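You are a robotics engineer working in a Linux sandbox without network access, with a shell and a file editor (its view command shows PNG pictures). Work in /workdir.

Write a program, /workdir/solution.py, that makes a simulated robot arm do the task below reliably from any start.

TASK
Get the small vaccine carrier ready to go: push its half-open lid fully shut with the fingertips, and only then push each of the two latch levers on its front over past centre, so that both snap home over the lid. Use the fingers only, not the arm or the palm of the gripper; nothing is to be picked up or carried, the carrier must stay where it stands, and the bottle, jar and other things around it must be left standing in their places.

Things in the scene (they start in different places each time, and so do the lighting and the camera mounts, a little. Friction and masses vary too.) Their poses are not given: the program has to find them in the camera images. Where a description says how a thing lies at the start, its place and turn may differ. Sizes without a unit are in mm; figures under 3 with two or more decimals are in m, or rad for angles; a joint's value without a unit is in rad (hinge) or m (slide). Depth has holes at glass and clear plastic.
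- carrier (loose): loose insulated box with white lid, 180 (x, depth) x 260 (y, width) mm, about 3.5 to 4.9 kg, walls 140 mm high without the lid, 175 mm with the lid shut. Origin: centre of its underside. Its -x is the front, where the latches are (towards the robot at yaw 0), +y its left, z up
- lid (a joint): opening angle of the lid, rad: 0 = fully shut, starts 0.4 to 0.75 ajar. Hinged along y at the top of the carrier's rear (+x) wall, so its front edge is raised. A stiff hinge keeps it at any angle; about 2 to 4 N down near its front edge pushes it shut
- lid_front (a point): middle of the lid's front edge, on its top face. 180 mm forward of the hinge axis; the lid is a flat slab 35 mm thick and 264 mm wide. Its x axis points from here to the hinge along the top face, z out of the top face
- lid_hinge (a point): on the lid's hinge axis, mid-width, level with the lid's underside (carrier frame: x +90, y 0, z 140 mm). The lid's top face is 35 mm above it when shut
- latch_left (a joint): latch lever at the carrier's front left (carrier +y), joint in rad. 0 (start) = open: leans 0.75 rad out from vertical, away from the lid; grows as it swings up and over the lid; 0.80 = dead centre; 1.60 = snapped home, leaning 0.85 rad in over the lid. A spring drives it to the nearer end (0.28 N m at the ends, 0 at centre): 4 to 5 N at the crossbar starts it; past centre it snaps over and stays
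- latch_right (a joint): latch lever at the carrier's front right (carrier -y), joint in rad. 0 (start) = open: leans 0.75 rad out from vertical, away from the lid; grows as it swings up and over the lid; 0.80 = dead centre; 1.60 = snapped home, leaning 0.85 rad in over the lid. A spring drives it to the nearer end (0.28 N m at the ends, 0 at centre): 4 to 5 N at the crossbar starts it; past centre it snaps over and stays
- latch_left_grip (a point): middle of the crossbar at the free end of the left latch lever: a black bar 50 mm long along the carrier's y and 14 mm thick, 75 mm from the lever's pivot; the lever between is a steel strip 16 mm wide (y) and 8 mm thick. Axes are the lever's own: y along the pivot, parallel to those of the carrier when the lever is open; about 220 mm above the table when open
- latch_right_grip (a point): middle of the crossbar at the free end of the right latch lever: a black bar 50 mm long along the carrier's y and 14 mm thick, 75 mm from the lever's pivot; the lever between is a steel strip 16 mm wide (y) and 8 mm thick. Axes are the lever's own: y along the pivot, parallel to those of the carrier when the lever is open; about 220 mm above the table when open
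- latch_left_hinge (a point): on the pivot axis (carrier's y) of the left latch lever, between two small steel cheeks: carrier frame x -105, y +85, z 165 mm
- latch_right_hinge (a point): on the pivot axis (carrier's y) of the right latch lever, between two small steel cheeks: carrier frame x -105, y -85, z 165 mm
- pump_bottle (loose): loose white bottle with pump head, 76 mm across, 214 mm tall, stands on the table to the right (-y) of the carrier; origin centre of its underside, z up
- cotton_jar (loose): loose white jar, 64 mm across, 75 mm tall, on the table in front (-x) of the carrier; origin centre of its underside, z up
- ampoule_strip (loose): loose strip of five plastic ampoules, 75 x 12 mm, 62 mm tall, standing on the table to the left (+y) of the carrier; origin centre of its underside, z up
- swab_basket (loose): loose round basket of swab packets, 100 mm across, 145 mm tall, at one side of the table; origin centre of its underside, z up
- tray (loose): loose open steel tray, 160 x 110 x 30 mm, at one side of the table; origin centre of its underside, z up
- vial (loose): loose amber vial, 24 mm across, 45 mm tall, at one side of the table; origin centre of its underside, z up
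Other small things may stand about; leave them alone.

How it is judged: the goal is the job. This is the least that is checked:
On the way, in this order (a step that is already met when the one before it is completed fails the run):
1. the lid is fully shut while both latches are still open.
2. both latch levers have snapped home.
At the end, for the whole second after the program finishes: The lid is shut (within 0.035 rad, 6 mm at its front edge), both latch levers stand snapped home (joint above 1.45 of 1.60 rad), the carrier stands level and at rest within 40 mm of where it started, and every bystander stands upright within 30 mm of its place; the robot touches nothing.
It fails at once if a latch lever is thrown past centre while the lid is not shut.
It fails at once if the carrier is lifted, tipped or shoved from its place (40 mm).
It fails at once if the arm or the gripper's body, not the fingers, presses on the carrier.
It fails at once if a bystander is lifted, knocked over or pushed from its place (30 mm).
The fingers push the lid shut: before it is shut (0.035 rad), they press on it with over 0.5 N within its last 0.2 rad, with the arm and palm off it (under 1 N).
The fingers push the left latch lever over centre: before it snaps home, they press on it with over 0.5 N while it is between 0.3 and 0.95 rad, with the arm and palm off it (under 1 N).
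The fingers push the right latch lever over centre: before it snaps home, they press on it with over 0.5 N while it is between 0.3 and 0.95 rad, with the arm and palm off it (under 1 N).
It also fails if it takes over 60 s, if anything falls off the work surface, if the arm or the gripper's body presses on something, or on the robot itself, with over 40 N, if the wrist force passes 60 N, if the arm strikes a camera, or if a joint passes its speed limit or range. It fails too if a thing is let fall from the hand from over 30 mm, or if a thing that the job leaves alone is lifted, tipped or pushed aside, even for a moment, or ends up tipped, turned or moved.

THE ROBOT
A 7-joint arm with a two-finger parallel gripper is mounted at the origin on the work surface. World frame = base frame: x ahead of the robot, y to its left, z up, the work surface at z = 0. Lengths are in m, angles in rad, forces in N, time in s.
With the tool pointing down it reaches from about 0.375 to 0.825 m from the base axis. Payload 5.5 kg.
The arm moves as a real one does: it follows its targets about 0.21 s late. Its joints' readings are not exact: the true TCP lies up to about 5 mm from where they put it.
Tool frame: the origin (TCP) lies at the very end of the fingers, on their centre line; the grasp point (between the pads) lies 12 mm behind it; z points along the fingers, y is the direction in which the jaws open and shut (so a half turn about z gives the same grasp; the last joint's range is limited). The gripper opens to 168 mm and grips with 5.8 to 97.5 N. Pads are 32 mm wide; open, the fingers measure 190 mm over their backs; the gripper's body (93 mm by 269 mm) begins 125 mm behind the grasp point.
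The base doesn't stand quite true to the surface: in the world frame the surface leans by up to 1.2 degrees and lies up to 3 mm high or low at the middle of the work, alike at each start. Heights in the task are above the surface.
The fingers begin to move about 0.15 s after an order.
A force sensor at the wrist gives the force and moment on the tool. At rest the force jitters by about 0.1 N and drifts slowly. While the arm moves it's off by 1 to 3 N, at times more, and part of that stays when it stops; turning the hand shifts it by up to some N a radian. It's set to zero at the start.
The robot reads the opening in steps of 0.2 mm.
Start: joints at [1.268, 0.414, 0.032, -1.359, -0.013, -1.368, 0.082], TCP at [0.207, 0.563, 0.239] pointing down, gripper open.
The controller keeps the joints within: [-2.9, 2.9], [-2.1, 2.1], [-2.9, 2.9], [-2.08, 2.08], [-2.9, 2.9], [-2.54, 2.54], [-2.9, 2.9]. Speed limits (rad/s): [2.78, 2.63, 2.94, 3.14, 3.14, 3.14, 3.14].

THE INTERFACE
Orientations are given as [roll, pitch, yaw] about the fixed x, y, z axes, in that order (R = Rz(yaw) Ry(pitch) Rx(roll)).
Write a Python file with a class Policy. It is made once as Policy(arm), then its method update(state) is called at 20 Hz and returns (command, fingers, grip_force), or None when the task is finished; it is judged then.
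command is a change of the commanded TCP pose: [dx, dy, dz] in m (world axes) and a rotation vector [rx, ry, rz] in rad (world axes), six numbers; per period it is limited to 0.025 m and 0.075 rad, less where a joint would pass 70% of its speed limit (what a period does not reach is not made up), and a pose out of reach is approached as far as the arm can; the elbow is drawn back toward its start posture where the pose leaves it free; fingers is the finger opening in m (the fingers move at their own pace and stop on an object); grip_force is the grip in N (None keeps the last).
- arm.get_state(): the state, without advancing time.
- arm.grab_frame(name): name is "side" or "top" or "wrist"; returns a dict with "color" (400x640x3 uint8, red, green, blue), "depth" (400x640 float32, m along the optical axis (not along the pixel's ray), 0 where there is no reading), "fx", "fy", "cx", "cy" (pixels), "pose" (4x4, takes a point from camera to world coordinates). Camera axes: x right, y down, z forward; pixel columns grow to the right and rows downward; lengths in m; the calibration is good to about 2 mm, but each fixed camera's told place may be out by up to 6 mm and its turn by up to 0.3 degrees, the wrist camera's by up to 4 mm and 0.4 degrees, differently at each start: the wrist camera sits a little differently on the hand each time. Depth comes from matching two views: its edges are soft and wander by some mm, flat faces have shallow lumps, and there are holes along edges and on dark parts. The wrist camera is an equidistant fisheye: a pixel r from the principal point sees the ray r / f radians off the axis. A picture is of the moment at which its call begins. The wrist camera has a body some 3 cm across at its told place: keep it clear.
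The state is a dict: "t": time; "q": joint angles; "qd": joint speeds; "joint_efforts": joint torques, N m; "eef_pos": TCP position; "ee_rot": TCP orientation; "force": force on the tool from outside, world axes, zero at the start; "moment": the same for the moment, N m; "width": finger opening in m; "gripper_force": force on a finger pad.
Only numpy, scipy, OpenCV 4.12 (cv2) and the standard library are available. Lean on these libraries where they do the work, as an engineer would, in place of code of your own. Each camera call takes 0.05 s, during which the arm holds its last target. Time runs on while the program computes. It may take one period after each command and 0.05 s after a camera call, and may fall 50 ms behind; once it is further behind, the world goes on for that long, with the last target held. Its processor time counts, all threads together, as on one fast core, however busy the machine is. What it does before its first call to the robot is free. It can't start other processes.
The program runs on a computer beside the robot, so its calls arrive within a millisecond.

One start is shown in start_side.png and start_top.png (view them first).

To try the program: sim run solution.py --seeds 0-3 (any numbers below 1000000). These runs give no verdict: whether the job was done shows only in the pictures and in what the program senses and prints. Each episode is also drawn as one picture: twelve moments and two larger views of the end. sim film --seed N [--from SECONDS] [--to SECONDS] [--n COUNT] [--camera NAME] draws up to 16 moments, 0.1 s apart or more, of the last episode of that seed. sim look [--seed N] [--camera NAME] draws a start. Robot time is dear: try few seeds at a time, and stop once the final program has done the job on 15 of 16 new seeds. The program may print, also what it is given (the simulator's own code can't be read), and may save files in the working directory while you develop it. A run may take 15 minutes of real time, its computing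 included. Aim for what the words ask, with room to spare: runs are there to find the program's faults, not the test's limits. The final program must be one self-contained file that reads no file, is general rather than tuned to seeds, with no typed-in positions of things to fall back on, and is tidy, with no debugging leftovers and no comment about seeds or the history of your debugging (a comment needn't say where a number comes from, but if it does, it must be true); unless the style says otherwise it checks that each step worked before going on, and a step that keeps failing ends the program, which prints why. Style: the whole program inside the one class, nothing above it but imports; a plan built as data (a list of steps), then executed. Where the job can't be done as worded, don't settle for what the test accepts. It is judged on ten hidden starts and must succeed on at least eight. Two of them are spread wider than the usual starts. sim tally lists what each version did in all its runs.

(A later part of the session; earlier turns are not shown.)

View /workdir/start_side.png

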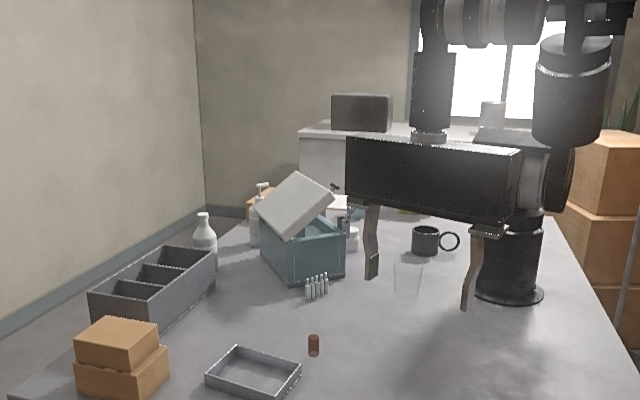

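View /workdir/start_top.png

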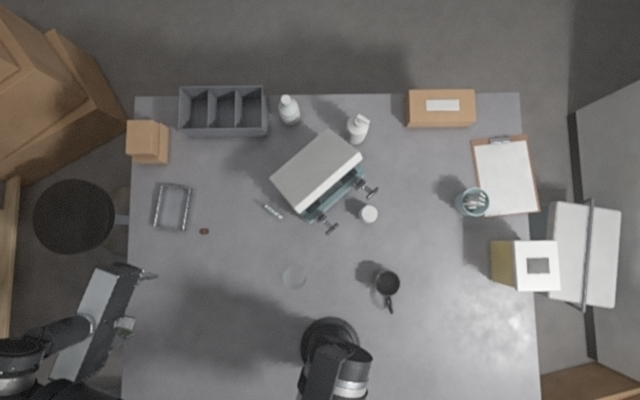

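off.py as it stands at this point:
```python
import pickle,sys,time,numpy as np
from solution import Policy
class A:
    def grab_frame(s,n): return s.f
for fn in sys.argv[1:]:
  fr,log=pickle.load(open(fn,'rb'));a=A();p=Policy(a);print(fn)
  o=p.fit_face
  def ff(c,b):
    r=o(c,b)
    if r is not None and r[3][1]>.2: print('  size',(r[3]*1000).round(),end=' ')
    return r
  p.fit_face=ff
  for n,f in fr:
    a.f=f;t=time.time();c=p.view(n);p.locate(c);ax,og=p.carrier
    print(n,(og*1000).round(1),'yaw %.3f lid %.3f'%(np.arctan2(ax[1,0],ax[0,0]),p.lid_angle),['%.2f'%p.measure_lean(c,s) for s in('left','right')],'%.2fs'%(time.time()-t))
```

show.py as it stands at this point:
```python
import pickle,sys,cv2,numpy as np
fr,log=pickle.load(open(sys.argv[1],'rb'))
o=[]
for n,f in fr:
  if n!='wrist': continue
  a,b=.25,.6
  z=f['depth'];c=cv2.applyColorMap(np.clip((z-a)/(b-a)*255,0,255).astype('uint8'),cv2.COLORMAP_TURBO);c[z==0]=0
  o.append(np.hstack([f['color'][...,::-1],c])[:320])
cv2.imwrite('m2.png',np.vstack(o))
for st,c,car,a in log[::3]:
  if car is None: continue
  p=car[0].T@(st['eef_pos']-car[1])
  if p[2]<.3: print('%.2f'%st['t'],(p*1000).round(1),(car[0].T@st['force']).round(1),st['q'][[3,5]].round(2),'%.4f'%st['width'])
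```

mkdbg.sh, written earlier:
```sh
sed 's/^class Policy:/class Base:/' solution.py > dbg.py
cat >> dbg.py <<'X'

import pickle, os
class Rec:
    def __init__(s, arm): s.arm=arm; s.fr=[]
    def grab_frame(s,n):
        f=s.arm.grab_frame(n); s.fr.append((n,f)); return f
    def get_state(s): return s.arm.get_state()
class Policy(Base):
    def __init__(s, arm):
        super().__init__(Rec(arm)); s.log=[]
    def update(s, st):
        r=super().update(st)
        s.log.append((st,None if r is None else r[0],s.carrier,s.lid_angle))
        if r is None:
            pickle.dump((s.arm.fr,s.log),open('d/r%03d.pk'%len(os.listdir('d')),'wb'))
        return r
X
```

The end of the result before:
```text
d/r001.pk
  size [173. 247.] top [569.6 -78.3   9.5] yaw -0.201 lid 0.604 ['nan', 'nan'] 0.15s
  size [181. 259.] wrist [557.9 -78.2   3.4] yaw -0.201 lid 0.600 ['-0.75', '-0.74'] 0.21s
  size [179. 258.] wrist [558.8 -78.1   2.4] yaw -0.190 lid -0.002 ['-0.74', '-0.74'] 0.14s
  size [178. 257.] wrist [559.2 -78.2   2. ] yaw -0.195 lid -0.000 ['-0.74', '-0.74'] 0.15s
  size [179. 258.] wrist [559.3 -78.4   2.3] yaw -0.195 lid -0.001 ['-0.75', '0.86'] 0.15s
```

```bash
cd /workdir; sh mkdbg.sh; sim run dbg.py --seeds 0-3; ls d; python3 off.py d/r00[2-5].pk; python3 show.py d/r005.pk
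```

```text
seed 0: ran (43.42 s, 0.27 s of it while the program computed)
  peaks (forces smoothed over 0.04 s; joint_speed as a share of its limit): {'wrist_N': 27.0, 'joint_speed': 0.25}
  printed:
    Attempt 1 to inspect the carrier failed: the hand cannot reach [ 0.461 -0.055  0.345].
    Attempt 2 to inspect the carrier failed: the hand cannot reach [ 0.461 -0.055  0.345].
    Attempt 1 to throw the left latch failed: the hand cannot reach [0.382 0.045 0.345].
    Done: lid 0.001 rad, left latch 1.62 rad, right latch 1.61 rad.
seed 1: ran (44.48 s, 0.23 s of it while the program computed)
  peaks (forces smoothed over 0.04 s; joint_speed as a share of its limit): {'wrist_N': 18.3, 'joint_speed': 0.23}
  printed:
    Attempt 1 to inspect the carrier failed: the hand cannot reach [ 0.452 -0.027  0.345].
    Attempt 2 to inspect the carrier failed: the hand cannot reach [ 0.452 -0.027  0.345].
    Attempt 1 to throw the left latch failed: the hand cannot reach [0.373 0.057 0.345].
    Done: lid -0.001 rad, left latch 1.61 rad, right latch 1.63 rad.
seed 2: ran (38.19 s, 0.19 s of it while the program computed)
  peaks (forces smoothed over 0.04 s; joint_speed as a share of its limit): {'wrist_N': 21.1, 'joint_speed': 0.25}
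  printed:
    Attempt 1 to inspect the carrier failed: the hand cannot reach [ 0.527 -0.027  0.345].
    Attempt 2 to inspect the carrier failed: the hand cannot reach [ 0.527 -0.027  0.345].
    Attempt 1 to throw the left latch failed: the hand cannot reach [0.457 0.08  0.345].
    Done: lid -0.000 rad, left latch 1.61 rad, right latch 1.63 rad.
seed 3: ran (37.08 s, 0.13 s of it while the program computed)
  peaks (forces smoothed over 0.04 s; joint_speed as a share of its limit): {'wrist_N': 26.91, 'joint_speed': 0.26}
  printed:
    Attempt 1 to inspect the carrier failed: the hand cannot reach [ 0.538 -0.031  0.345].
    Attempt 2 to inspect the carrier failed: the hand cannot reach [ 0.538 -0.031  0.345].
    Done: lid -0.000 rad, left latch 1.62 rad, right latch 1.62 rad.
seed 0 drawn, picture: /workdir/pics/film_6_0.png
seed 1 drawn, picture: /workdir/pics/film_6_1.png
seed 2 drawn, picture: /workdir/pics/film_6_2.png
seed 3 drawn, picture: /workdir/pics/film_6_3.png
4 run
p0.pk
r001.pk
r002.pk
r003.pk
r004.pk
r005.pk
d/r002.pk
  size [174. 246.] top [624.4  36.4   0.7] yaw 0.665 lid 0.453 ['nan', 'nan'] 0.12s
  size [182. 258.] wrist [615.7  40.2   1.8] yaw 0.668 lid 0.442 ['-0.75', '-0.74'] 0.14s
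  size [180. 258.] wrist [615.8  40.2   1. ] yaw 0.664 lid -0.001 ['-0.75', '-0.74'] 0.08s
  size [181. 258.] wrist [615.8  40.4   0.9] yaw 0.671 lid -0.001 ['0.87', '-0.75'] 0.09s
  size [180. 259.] wrist [615.9  39.8   0.9] yaw 0.663 lid -0.000 ['0.86', '0.87'] 0.10s
  size [180. 259.] wrist [616.2  40.3   0.9] yaw 0.673 lid -0.000 ['0.87', '0.87'] 0.08s
d/r003.pk
  size [173. 245.] top [630.2 -64.7  10.8] yaw -0.347 lid 0.599 ['nan', 'nan'] 0.09s
  size [182. 258.] wrist [614.1 -69.3   2.8] yaw -0.334 lid 0.608 ['-0.74', '-0.73'] 0.16s
  size [178. 257.] wrist [614.8 -69.    1.9] yaw -0.337 lid -0.002 ['-0.75', '-0.74'] 0.12s
  size [178. 256.] wrist [615.3 -69.5   1.9] yaw -0.337 lid -0.001 ['0.86', '-0.75'] 0.11s
  size [179. 256.] wrist [615.1 -69.2   1.8] yaw -0.334 lid 0.000 ['0.86', '0.87'] 0.11s
  size [178. 256.] wrist [614.8 -69.7   1.8] yaw -0.338 lid -0.000 ['0.86', '0.88'] 0.12s
d/r004.pk
  size [176. 249.] top [568.9 -77.1   9.8] yaw -0.201 lid 0.608 ['nan', 'nan'] 0.09s
  size [182. 258.] wrist [558.1 -79.2   3.3] yaw -0.193 lid 0.601 ['-0.74', '-0.74'] 0.17s
  size [179. 257.] wrist [559.3 -77.9   2.1] yaw -0.194 lid 0.001 ['-0.74', '-0.74'] 0.15s
  size [179. 258.] wrist [559.  -77.9   2.2] yaw -0.200 lid -0.001 ['0.86', '-0.74'] 0.12s
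  size [179. 257.] wrist [559.  -77.8   2.3] yaw -0.201 lid -0.001 ['0.86', '0.87'] 0.11s
  size [178. 257.] wrist [559.6 -78.    2.1] yaw -0.194 lid 0.001 ['0.87', '0.86'] 0.11s
d/r005.pk
  size [171. 248.] top [561.5 -40.2   5.7] yaw -0.119 lid 0.654 ['nan', 'nan'] 0.12s
  size [180. 257.] wrist [559.5 -50.6   4.7] yaw -0.102 lid 0.649 ['-0.74', '-0.74'] 0.18s
  size [178. 257.] wrist [560.2 -50.4   3.5] yaw -0.106 lid -0.001 ['-0.74', '-0.74'] 0.13s
  size [179. 257.] wrist [560.  -50.1   3.5] yaw -0.100 lid -0.002 ['0.88', '-0.74'] 0.14s
  size [179. 257.] wrist [560.3 -50.2   3.5] yaw -0.108 lid 0.000 ['0.87', '0.88'] 0.13s
  size [178. 257.] wrist [560.7 -50.8   3.5] yaw -0.107 lid -0.001 ['0.86', '0.88'] 0.13s
0.20 [-424.   555.8  233.3] [-0.  -0.1 -0.2] [-1.36 -1.37] 0.1629
0.35 [-423.9  556.   236.6] [-0.   0.3 -0.9] [-1.35 -1.38] 0.1333
0.50 [-424.7  555.9  252.2] [-0.5  1.2 -0.4] [-1.32 -1.41] 0.1006
0.65 [-425.   556.9  278.1] [ 0.2  0.5 -1.7] [-1.27 -1.47] 0.0676
13.37 [ 24.4  -2.8 293.4] [-0.2  0.6  0.2] [-1.26 -1.51] 0.0004
13.52 [ 24.3  -1.8 278.9] [-0.3  0.1 -0.9] [-1.29 -1.47] 0.0004
13.67 [ 25.4  -0.8 273.9] [ 0.4  0.3 -0.3] [-1.3  -1.46] 0.0004
13.82 [ 25.6  -0.4 272.6] [ 0.1  0.2 -0.5] [-1.3  -1.46] 0.0004
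13.97 [ 25.2  -0.3 271.1] [-0.2  0.5  0.7] [-1.31 -1.46] 0.0004
14.12 [2.040e+01 1.000e-01 2.655e+02] [ 0.4  0.2 -0.5] [-1.32 -1.45] 0.0004
14.27 [ 1.470e+01 -1.000e-01  2.632e+02] [-0.3 -0.2  0.5] [-1.35 -1.43] 0.0004
14.42 [  9.2  -0.  260.3] [-0.6  0.2 -0.2] [-1.37 -1.42] 0.0004
14.57 [  4.    0.  255.8] [1.  1.  1.7] [-1.4 -1.4] 0.0004
14.72 [-1.600e+00  1.000e-01  2.506e+02] [1.8 0.8 1.8] [-1.42 -1.38] 0.0004
14.87 [-6.900e+00  1.000e-01  2.452e+02] [1.8 0.9 1.7] [-1.45 -1.37] 0.0004
15.02 [-12.   -0.  239.7] [1.9 0.1 1.6] [-1.47 -1.35] 0.0004
15.17 [-1.670e+01 -1.000e-01  2.339e+02] [1.6 0.7 1.2] [-1.49 -1.34] 0.0004
15.32 [-2.110e+01 -1.000e-01  2.279e+02] [1.7 1.6 0.7] [-1.52 -1.32] 0.0004
15.47 [-2.530e+01 -1.000e-01  2.217e+02] [1.3 0.6 1.5] [-1.54 -1.3 ] 0.0004
15.62 [-2.910e+01 -1.000e-01  2.153e+02] [0.9 1.  1.4] [-1.56 -1.28] 0.0004
15.77 [-3.260e+01 -1.000e-01  2.088e+02] [1.1 2.1 0.6] [-1.58 -1.27] 0.0004
15.92 [-3.580e+01 -1.000e-01  2.021e+02] [1.1 1.6 1.5] [-1.6  -1.25] 0.0004
16.07 [-3.860e+01 -1.000e-01  1.952e+02] [0.3 0.8 1.1] [-1.61 -1.23] 0.0004
16.22 [-40.9  -0.2 190. ] [0.4 0.6 1.3] [-1.63 -1.22] 0.0004
16.37 [-41.4  -0.2 188.1] [-0.8  0.5  2.2] [-1.63 -1.21] 0.0004
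16.52 [-41.8  -0.2 186.9] [-2.   0.5  2.5] [-1.64 -1.21] 0.0004
16.67 [-42.   -0.2 185.9] [-2.1  0.3  2.8] [-1.64 -1.2 ] 0.0004
16.82 [-42.2  -0.2 184.4] [-2.3  0.3  2.5] [-1.64 -1.2 ] 0.0004
16.97 [-4.260e+01 -1.000e-01  1.825e+02] [-2.2 -0.2  3.1] [-1.64 -1.2 ] 0.0004
17.12 [-4.290e+01 -1.000e-01  1.812e+02] [-2.1  0.1  2.5] [-1.64 -1.2 ] 0.0004
17.27 [-4.32e+01 -1.00e-01  1.80e+02] [-2.1 -0.   2.4] [-1.65 -1.19] 0.0004
17.42 [-4.350e+01 -1.000e-01  1.788e+02] [-2.2  0.1  2.3] [-1.65 -1.19] 0.0004
17.57 [-4.370e+01 -1.000e-01  1.777e+02] [-2.2  0.2  2.5] [-1.65 -1.19] 0.0004
17.72 [-4.400e+01 -1.000e-01  1.765e+02] [-2.   0.7  2.2] [-1.65 -1.18] 0.0004
17.87 [-4.420e+01 -1.000e-01  1.753e+02] [-1.8  0.7  2.8] [-1.66 -1.18] 0.0004
18.02 [-4.450e+01 -1.000e-01  1.742e+02] [-2.3  0.6  2.5] [-1.66 -1.18] 0.0004
18.17 [-4.48e+01 -1.00e-01  1.73e+02] [-2.2  0.3  2.7] [-1.66 -1.18] 0.0004
18.32 [-4.500e+01 -1.000e-01  1.719e+02] [-3.   0.8  9.7] [-1.66 -1.17] 0.0004
18.47 [-4.500e+01 -1.000e-01  1.719e+02] [-4.9  1.7 16.7] [-1.66 -1.17] 0.0004
18.62 [-4.590e+01 -1.000e-01  1.728e+02] [ 0.   0.4 -1.3] [-1.66 -1.18] 0.0004
18.77 [-4.740e+01 -1.000e-01  1.891e+02] [-1.1  0.8 -0.6] [-1.63 -1.22] 0.0004
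18.92 [-46.2   0.4 218. ] [-0.4 -0.4 -0.3] [-1.59 -1.28] 0.0004
19.07 [-45.8   0.9 251.6] [-1.2 -0.7 -1.1] [-1.53 -1.36] 0.0004
19.22 [-45.3   0.7 285.3] [ 0.1 -0.1  1. ] [-1.47 -1.44] 0.0004
25.62 [-198.2   83.5  270.2] [ 0.1  0.4 -0.1] [-1.81 -1.37] 0.0004
25.77 [-198.1   83.   237.9] [-0.8  0.6 -1.3] [-1.88 -1.29] 0.0004
25.92 [-198.6   83.1  210.5] [ 0.6  0.3 -0.4] [-1.93 -1.22] 0.0004
26.07 [-199.2   83.4  193.5] [ 1.1 -0.1 -0.6] [-1.95 -1.17] 0.0004
26.22 [-198.6   84.4  188.2] [-0.   0.6 -0.3] [-1.96 -1.16] 0.0004
26.37 [-198.3   85.   187.1] [-0.2  0.3 -0. ] [-1.96 -1.15] 0.0004
26.52 [-198.5   85.1  186.5] [ 0.   0.1 -0.1] [-1.96 -1.15] 0.0004
26.67 [-198.8   85.1  186.1] [-0.2  0.   0.2] [-1.96 -1.15] 0.0004
26.82 [-199.1   84.8  185.5] [-0.4 -0.4  0.5] [-1.96 -1.15] 0.0004
26.97 [-196.4   85.4  184.6] [-1.   0.3 -0. ] [-1.96 -1.15] 0.0004
27.12 [-187.8   87.   186.8] [ 0.2 -0.1  0.4] [-1.94 -1.15] 0.0004
27.27 [-182.9   86.   191.1] [-0.5  0.1  0. ] [-1.92 -1.16] 0.0004
27.42 [-178.4   85.4  196. ] [-0.3  0.3  0.4] [-1.9  -1.18] 0.0004
27.57 [-173.9   85.2  200.7] [-0.5  0.2  0. ] [-1.89 -1.19] 0.0004
27.72 [-170.3   85.1  204.9] [-4.3  1.5 -2.2] [-1.87 -1.2 ] 0.0004
27.87 [-165.1   84.9  209.8] [-3.9  1.  -2.7] [-1.85 -1.22] 0.0004
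28.02 [-159.8   84.6  214.4] [-3.1  1.4 -1.2] [-1.83 -1.23] 0.0004
28.17 [-154.2   84.3  217.4] [-6.7  3.6  4. ] [-1.81 -1.24] 0.0004
28.32 [-147.9   83.6  219.7] [-5.3  1.   4.1] [-1.8  -1.24] 0.0004
28.47 [-141.1   83.1  220.9] [-3.3 -0.8  3.4] [-1.78 -1.25] 0.0004
28.62 [-134.6   84.2  220.9] [-3.2 -0.6  1.7] [-1.76 -1.25] 0.0004
28.77 [-127.9   84.8  220.9] [-1.6  0.2  2.1] [-1.75 -1.25] 0.0004
28.92 [-121.3   85.   220.9] [-1.5 -0.1  0.6] [-1.73 -1.25] 0.0004
29.07 [-114.6   85.1  220.9] [-0.1  0.3 -0.1] [-1.72 -1.25] 0.0004
29.22 [-108.    85.1  220.9] [-1.3  0.4 -0.4] [-1.7  -1.26] 0.0004
29.37 [-101.6   85.1  220.9] [-0.1  0.7  0.1] [-1.69 -1.26] 0.0004
29.52 [-98.9  84.8 223.5] [-0.1  0.3 -0.6] [-1.68 -1.27] 0.0004
29.67 [-98.7  85.4 235.4] [ 1.4  0.6 -1.6] [-1.65 -1.3 ] 0.0004
29.82 [-98.   86.4 260.1] [-0.4  0.4 -0.8] [-1.61 -1.36] 0.0004
29.97 [-97.4  86.3 289.5] [0.8 1.1 0.7] [-1.55 -1.43] 0.0004
36.67 [-199.8  -86.1  291.1] [-0.  -0.   2.6] [-1.77 -1.42] 0.0004
36.82 [-199.8  -86.3  259.2] [-1.7 -0.6 -1.5] [-1.84 -1.34] 0.0004
36.97 [-200.2  -86.   228.1] [-1.8  0.8  1. ] [-1.9  -1.26] 0.0004
37.12 [-200.8  -85.6  204. ] [-0.2 -0.1 -2. ] [-1.94 -1.2 ] 0.0004
37.27 [-200.5  -85.4  191.4] [-0.8  0.3 -0. ] [-1.96 -1.17] 0.0004
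37.42 [-199.2  -85.3  187.9] [0.1 0.7 0.3] [-1.97 -1.16] 0.0004
37.57 [-198.9  -84.9  186.9] [-0.1  0.3  0.2] [-1.97 -1.15] 0.0004
37.72 [-199.   -84.8  186.1] [-0.   0.5  0.5] [-1.97 -1.15] 0.0004
37.87 [-197.   -84.4  184.6] [-0.9 -0.2 -0.1] [-1.96 -1.15] 0.0004
38.02 [-188.3  -85.1  186.8] [-0.6  0.  -0.1] [-1.95 -1.15] 0.0004
38.17 [-183.1  -85.1  191.1] [-0.2  0.3  0.1] [-1.93 -1.16] 0.0004
38.32 [-178.7  -85.   196. ] [-0.7 -0.4  0.4] [-1.91 -1.18] 0.0004
38.47 [-174.9  -85.   200.5] [-4.3  0.5 -2.2] [-1.89 -1.19] 0.0004
38.62 [-170.6  -85.1  205. ] [-3.2 -0.3 -2.4] [-1.88 -1.2 ] 0.0004
38.77 [-165.3  -85.   209.9] [-3.4 -0.1 -1.3] [-1.86 -1.22] 0.0004
38.92 [-160.2  -84.9  214.4] [-4.2 -0.2 -1.2] [-1.84 -1.23] 0.0004
39.07 [-154.7  -85.   217.4] [-6.6  0.4  2.9] [-1.82 -1.24] 0.0004
39.22 [-148.2  -85.   219.6] [-5.8  0.4  4.3] [-1.8  -1.24] 0.0004
39.37 [-141.4  -85.   220.7] [-3.9  0.4  2.7] [-1.79 -1.24] 0.0004
39.52 [-134.9  -84.9  220.8] [-2.6 -0.1  2.1] [-1.77 -1.25] 0.0004
39.67 [-128.3  -84.9  220.8] [-1.6  0.2  1.1] [-1.76 -1.25] 0.0004
39.82 [-121.6  -84.9  220.9] [-1.6  0.5  0.7] [-1.75 -1.25] 0.0004
39.97 [-115.   -84.9  220.9] [-0.3 -0.2  0.1] [-1.73 -1.25] 0.0004
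40.12 [-108.4  -84.9  220.9] [-1.6  0.6  0.3] [-1.72 -1.26] 0.0004
40.27 [-102.   -84.9  220.9] [0.2 0.5 0.2] [-1.7  -1.26] 0.0004
40.42 [-99.3 -84.8 223.8] [0.1 0.2 0.6] [-1.69 -1.27] 0.0004
40.57 [-98.9 -84.2 236.9] [-0.6 -0.3 -2.3] [-1.66 -1.31] 0.0004
40.72 [-97.7 -83.5 263.2] [-0.2 -0.1 -1.7] [-1.61 -1.37] 0.0004
40.87 [-96.9 -84.  293.7] [-0.7  0.3  1.3] [-1.55 -1.44] 0.0004
```

```bash
cd /workdir; python3 - <<'E'
import pickle,numpy as np
np.set_printoptions(suppress=True,linewidth=200)
fr,log=pickle.load(open('d/r005.pk','rb'))
g=log[0][0]['eef_pos'].copy()
for i,(st,c,car,a) in enumerate(log[:290]):
  if i%4==0: print('%.2f'%st['t'],(st['eef_pos']*1000).round(1),((g-st['eef_pos'])*1000).round(1),st['ee_rot'].round(3),st['qd'].round(3),'cmd' if np.abs(c).max()>0 else '')
  g+=c[:3]
E
```

View /workdir/pics/film_6_3.png

```text
0.00 [207.2 562.8 238. ] [0. 0. 0.] [-3.142  0.001  1.218] [-0.001 -0.     0.001  0.001  0.     0.     0.001] 
0.25 [207.2 563.  238.2] [-0.  -0.2  8.9] [-3.142  0.001  1.218] [ 0.    -0.004 -0.001  0.018  0.001  0.     0.001] cmd
0.45 [206.9 562.7 250.2] [ 0.3  0.1 30.9] [-3.141  0.001  1.218] [-0.012 -0.052  0.03   0.22   0.002 -0.269  0.   ] cmd
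0.65 [206.4 564.1 282.8] [ 0.8 -1.3 38.4] [-3.14  -0.001  1.22 ] [-0.041 -0.058  0.064  0.383 -0.023 -0.43   0.016] cmd
0.85 [206.8 565.1 320. ] [ 0.4 -2.2 24. ] [-3.14  -0.004  1.22 ] [-0.04  -0.024  0.068  0.358 -0.024 -0.371  0.016] cmd
1.05 [207.  564.6 340.8] [ 2.5 -7.4  4.2] [-3.14  -0.004  1.219] [-0.023 -0.009  0.022  0.085 -0.007 -0.12   0.017] cmd
1.25 [209.4 557.8 345.2] [ 10.4 -25.4  -0.2] [ 3.141 -0.002  1.205] [-0.039 -0.118 -0.066 -0.154  0.003  0.001  0.061] cmd
1.45 [220.4 529.3 345.4] [ 17.1 -39.7  -0.4] [3.14  0.004 1.146] [-0.085 -0.25  -0.213 -0.349  0.068  0.102  0.116] cmd
1.65 [238.3 487.4 346.3] [ 23.3 -55.7  -1.3] [3.138 0.003 1.051] [-0.136 -0.325 -0.279 -0.438  0.069  0.111  0.154] cmd
1.85 [262.4 430.7 346.8] [ 28.  -68.   -1.8] [3.138 0.003 0.923] [-0.212 -0.353 -0.344 -0.447  0.042  0.09   0.156] cmd
2.05 [291.  362.8 347.2] [ 30.7 -75.7  -2.2] [3.137 0.003 0.769] [-0.316 -0.315 -0.384 -0.368  0.007  0.052  0.112] cmd
2.25 [321.8 288.8 347.3] [ 31.8 -78.5  -2.3] [3.139 0.002 0.601] [-0.436 -0.207 -0.4   -0.228  0.     0.022  0.022] cmd
2.45 [353.2 213.3 347.2] [ 30.7 -76.   -2.2] [3.14  0.002 0.426] [-0.553 -0.048 -0.385 -0.06   0.     0.008 -0.091] cmd
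2.65 [381.  140.2 346.7] [ 29.5 -66.8  -1.7] [3.141 0.003 0.261] [-0.633  0.085 -0.322  0.054  0.064 -0.001 -0.167] cmd
2.85 [406.1  76.7 346.6] [ 25.5 -54.1  -1.6] [3.141 0.004 0.115] [-0.642  0.207 -0.205  0.178  0.1    0.    -0.178] cmd
3.05 [427.1  25.9 346.3] [ 18.7 -37.4  -1.3] [ 3.14   0.003 -0.001] [-0.554  0.199 -0.075  0.183  0.09  -0.001 -0.126] cmd
3.25 [441.8  -9.3 346.1] [ 10.2 -17.2  -1.1] [ 3.139  0.001 -0.081] [-0.381  0.119 -0.     0.118  0.042 -0.    -0.053] cmd
3.45 [448.9 -26.9 346.3] [ 3.4 -0.3 -1.3] [ 3.138 -0.002 -0.119] [-0.171  0.024  0.135  0.038 -0.    -0.    -0.002] 
3.65 [451.8 -24.4 345.3] [ 0.4 -2.7 -0.3] [-3.142  0.001 -0.116] [-0.098  0.     0.126  0.001 -0.034 -0.004  0.01 ] 
3.85 [453.8 -25.6 345.4] [-1.6 -1.5 -0.4] [ 3.138  0.001 -0.117] [-0.096 -0.035  0.117 -0.003 -0.038 -0.     0.026] 
4.05 [453.2 -26.4 345.9] [-0.9 -0.7 -0.9] [ 3.138  0.    -0.118] [-0.088 -0.041  0.108 -0.033 -0.032 -0.001  0.023] 
4.25 [452.6 -26.7 345.7] [-0.4 -0.4 -0.7] [ 3.138  0.001 -0.119] [-0.081 -0.028  0.101 -0.023 -0.026  0.001  0.02 ] 
4.45 [452.5 -26.8 345.6] [-0.2 -0.3 -0.6] [ 3.138  0.001 -0.119] [-0.076 -0.026  0.095 -0.021 -0.023  0.001  0.017] 
4.65 [452.4 -26.9 345.5] [-0.1 -0.3 -0.5] [ 3.138  0.001 -0.119] [-0.072 -0.024  0.089 -0.019 -0.021  0.     0.015] 
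4.85 [452.4 -26.9 345.5] [-0.1 -0.3 -0.5] [ 3.138  0.001 -0.119] [-0.068 -0.022  0.082 -0.016 -0.019 -0.     0.014] 
5.05 [452.3 -26.9 345.5] [-0.1 -0.3 -0.5] [ 3.138  0.001 -0.119] [-0.063 -0.02   0.077 -0.016 -0.017 -0.001  0.013] 
5.25 [452.3 -26.9 345.5] [-0.1 -0.3 -0.5] [ 3.138  0.002 -0.119] [-0.059 -0.019  0.073 -0.016 -0.015  0.     0.011] 
5.45 [452.3 -26.9 345.5] [-0.1 -0.3 -0.5] [ 3.138  0.002 -0.119] [-0.056 -0.016  0.067 -0.014 -0.014  0.001  0.011] 
5.65 [452.3 -26.9 345.5] [-0.1 -0.3 -0.5] [ 3.138  0.002 -0.119] [-0.053 -0.016  0.063 -0.014 -0.012  0.001  0.01 ] 
5.85 [452.3 -26.9 345.5] [-0.1 -0.3 -0.5] [ 3.138  0.002 -0.119] [-0.049 -0.014  0.059 -0.013 -0.011  0.     0.009] 
6.05 [452.3 -26.9 345.5] [-0.1 -0.3 -0.5] [ 3.138  0.002 -0.119] [-0.046 -0.014  0.054 -0.012 -0.01   0.001  0.008] 
6.25 [452.3 -26.9 345.5] [-0.1 -0.3 -0.5] [ 3.138  0.002 -0.119] [-0.043 -0.013  0.051 -0.011 -0.009  0.     0.008] 
6.45 [452.3 -26.9 345.5] [-0.1 -0.3 -0.5] [ 3.138  0.002 -0.119] [-0.04  -0.012  0.047 -0.01  -0.009  0.001  0.007] 
6.65 [452.3 -26.9 345.5] [-0.1 -0.3 -0.5] [ 3.138  0.002 -0.119] [-0.038 -0.011  0.044 -0.009 -0.008  0.001  0.006] 
6.85 [452.3 -26.9 345.5] [-0.1 -0.3 -0.5] [ 3.138  0.002 -0.119] [-0.036 -0.01   0.042 -0.009 -0.007  0.     0.006] 
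7.05 [452.3 -26.9 345.5] [-0.1 -0.3 -0.5] [ 3.138  0.002 -0.119] [-0.033 -0.009  0.038 -0.009 -0.006  0.     0.006] 
7.25 [452.3 -26.9 345.5] [-0.1 -0.3 -0.5] [ 3.138  0.002 -0.119] [-0.031 -0.008  0.035 -0.007 -0.005  0.     0.004] 
7.45 [452.3 -26.9 345.5] [-0.1 -0.3 -0.5] [ 3.138  0.002 -0.119] [-0.029 -0.008  0.033 -0.007 -0.005  0.     0.004] 
7.65 [452.3 -26.9 345.5] [-0.1 -0.3 -0.5] [ 3.138  0.002 -0.119] [-0.028 -0.008  0.031 -0.007 -0.004  0.     0.003] 
7.85 [452.3 -26.9 345.5] [-0.1 -0.3 -0.5] [ 3.138  0.002 -0.119] [-0.024 -0.007  0.029 -0.007 -0.004  0.     0.004] 
8.05 [452.3 -26.9 345.5] [-0.1 -0.3 -0.5] [ 3.138  0.002 -0.119] [-0.024 -0.007  0.027 -0.005 -0.004  0.     0.003] 
8.25 [452.3 -26.9 345.5] [-0.1 -0.3 -0.5] [ 3.138  0.002 -0.119] [-0.022 -0.006  0.025 -0.006 -0.004  0.001  0.003] 
8.45 [452.3 -26.9 345.5] [-0.  -0.3 -0.5] [ 3.138  0.002 -0.119] [-0.02  -0.005  0.023 -0.004 -0.004  0.     0.002] 
8.65 [452.3 -26.9 345.5] [-0.1 -0.3 -0.5] [ 3.138  0.002 -0.119] [-0.019 -0.005  0.021 -0.005 -0.003  0.001  0.002] 
8.85 [452.3 -26.9 345.5] [-0.  -0.3 -0.5] [ 3.138  0.002 -0.119] [-0.018 -0.005  0.02  -0.004 -0.003  0.     0.002] 
9.05 [452.3 -26.9 345.5] [-0.  -0.3 -0.5] [ 3.138  0.002 -0.119] [-0.017 -0.004  0.019 -0.005 -0.003  0.     0.002] 
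9.25 [452.3 -26.9 345.5] [-0.  -0.3 -0.5] [ 3.138  0.002 -0.119] [-0.016 -0.005  0.017 -0.004 -0.003 -0.     0.002] 
9.45 [452.3 -26.9 345.5] [-0.  -0.3 -0.5] [ 3.138  0.002 -0.119] [-0.014 -0.003  0.016 -0.003 -0.003 -0.     0.001] 
9.65 [452.3 -26.9 345.5] [-0.  -0.2 -0.5] [ 3.138  0.002 -0.119] [-0.013 -0.003  0.015 -0.004 -0.001  0.001  0.002] cmd
9.97 [453.  -27.3 345.6] [21.8 -3.7 -0.7] [ 3.138  0.001 -0.12 ] [-0.045  0.043  0.023  0.065 -0.    -0.001 -0.   ] cmd
10.17 [479.  -32.1 348.5] [48.4 -8.1 -3.8] [ 3.135 -0.005 -0.116] [-0.195  0.427  0.102  0.497  0.    -0.084 -0.109] cmd
10.37 [527.1 -40.  347.4] [48.2 -8.6 -2.9] [ 3.132  0.    -0.111] [-0.25   0.556  0.179  0.698  0.    -0.167 -0.093] cmd
10.57 [571.  -47.4 344.5] [17.3 -3.4 -0. ] [ 3.131  0.005 -0.106] [-0.155  0.342  0.143  0.444 -0.04  -0.125 -0.033] 
10.77 [585.4 -50.4 343.4] [ 2.9 -0.4  1.1] [ 3.131  0.009 -0.104] [-0.033  0.024  0.046  0.074 -0.019 -0.042 -0.004] 
10.97 [587.5 -50.2 345.8] [ 0.8 -0.6 -1.4] [ 3.131  0.006 -0.101] [-0.019 -0.001  0.036  0.012 -0.013 -0.007 -0.   ] 
11.17 [588.1 -50.2 345.9] [ 0.1 -0.6 -1.5] [ 3.131  0.006 -0.1  ] [-0.022 -0.     0.029 -0.    -0.011 -0.002  0.   ] 
11.37 [588.7 -50.5 345.7] [-0.4 -0.3 -1.3] [ 3.131  0.006 -0.101] [-0.018  0.001  0.027 -0.001 -0.011  0.001  0.01 ] 
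11.57 [589.2 -50.5 345.6] [-0.9 -0.3 -1.1] [ 3.131  0.006 -0.101] [-0.016 -0.     0.024 -0.    -0.009  0.     0.007] 
11.77 [589.5 -50.6 345.3] [-1.2 -0.3 -0.8] [ 3.131  0.007 -0.101] [-0.014  0.     0.022 -0.012 -0.009  0.001  0.008] cmd
11.97 [588.6 -50.5 343.9] [-1.2 -0.3  0.4] [ 3.13   0.01  -0.102] [-0.013 -0.     0.02  -0.015 -0.008  0.     0.006] cmd
12.17 [587.6 -50.5 343.6] [-0.5 -0.3  0.5] [ 3.13   0.011 -0.102] [-0.012 -0.02   0.017 -0.012 -0.007  0.     0.005] 
12.37 [587.2 -50.5 344.6] [-0.1 -0.3 -0.5] [ 3.13   0.01  -0.102] [-0.011 -0.009  0.018 -0.007 -0.007  0.     0.005] 
12.57 [587.1 -50.5 344.7] [-0.  -0.3 -0.5] [ 3.13   0.01  -0.102] [-0.011 -0.003  0.016 -0.006 -0.006  0.     0.005] 
12.77 [587.  -50.6 344.6] [ 0.  -0.2 -0.5] [ 3.13   0.01  -0.102] [-0.01  -0.004  0.015 -0.005 -0.005  0.001  0.005] cmd
12.97 [585.7 -50.5 343.1] [  1.3  -0.3 -16.2] [ 3.13   0.013 -0.102] [-0.    -0.004 -0.    -0.089  0.     0.075  0.   ] cmd
13.17 [587.4 -50.6 325.2] [ -0.3  -0.2 -32.5] [ 3.13   0.009 -0.101] [-0.    -0.    -0.022 -0.326  0.     0.331 -0.001] cmd
13.37 [586.2 -52.9 297.9] [  0.9   2.1 -22.4] [ 3.128  0.008 -0.105] [ 0.022  0.021 -0.039 -0.28   0.016  0.297 -0.   ] 
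13.57 [586.5 -51.7 280.9] [ 0.6  0.9 -5.4] [ 3.129  0.009 -0.103] [ 0.016  0.027 -0.015 -0.058  0.009  0.088 -0.005] 
13.77 [587.5 -50.8 277.3] [-0.4  0.  -1.8] [ 3.13   0.008 -0.102] [ 0.002  0.002  0.001 -0.013  0.001  0.016  0.   ] 
13.97 [587.  -50.7 275.5] [-6.2  0.5 -4. ] [ 3.13   0.009 -0.102] [ 0.006  0.     0.    -0.067  0.     0.045 -0.   ] cmd
14.17 [580.3 -49.8 268.9] [-7.5  0.4 -3.1] [ 3.13   0.014 -0.102] [ 0.027 -0.083 -0.032 -0.16   0.01   0.088 -0.001] cmd
14.37 [573.  -49.2 266.1] [-7.9  0.4 -6.5] [ 3.13   0.01  -0.102] [ 0.028 -0.079 -0.03  -0.167  0.011  0.102 -0.003] cmd
14.57 [565.9 -48.4 260.4] [-8.1  0.3 -7.6] [ 3.131  0.008 -0.102] [ 0.028 -0.059 -0.03  -0.163  0.012  0.105 -0.001] cmd
```

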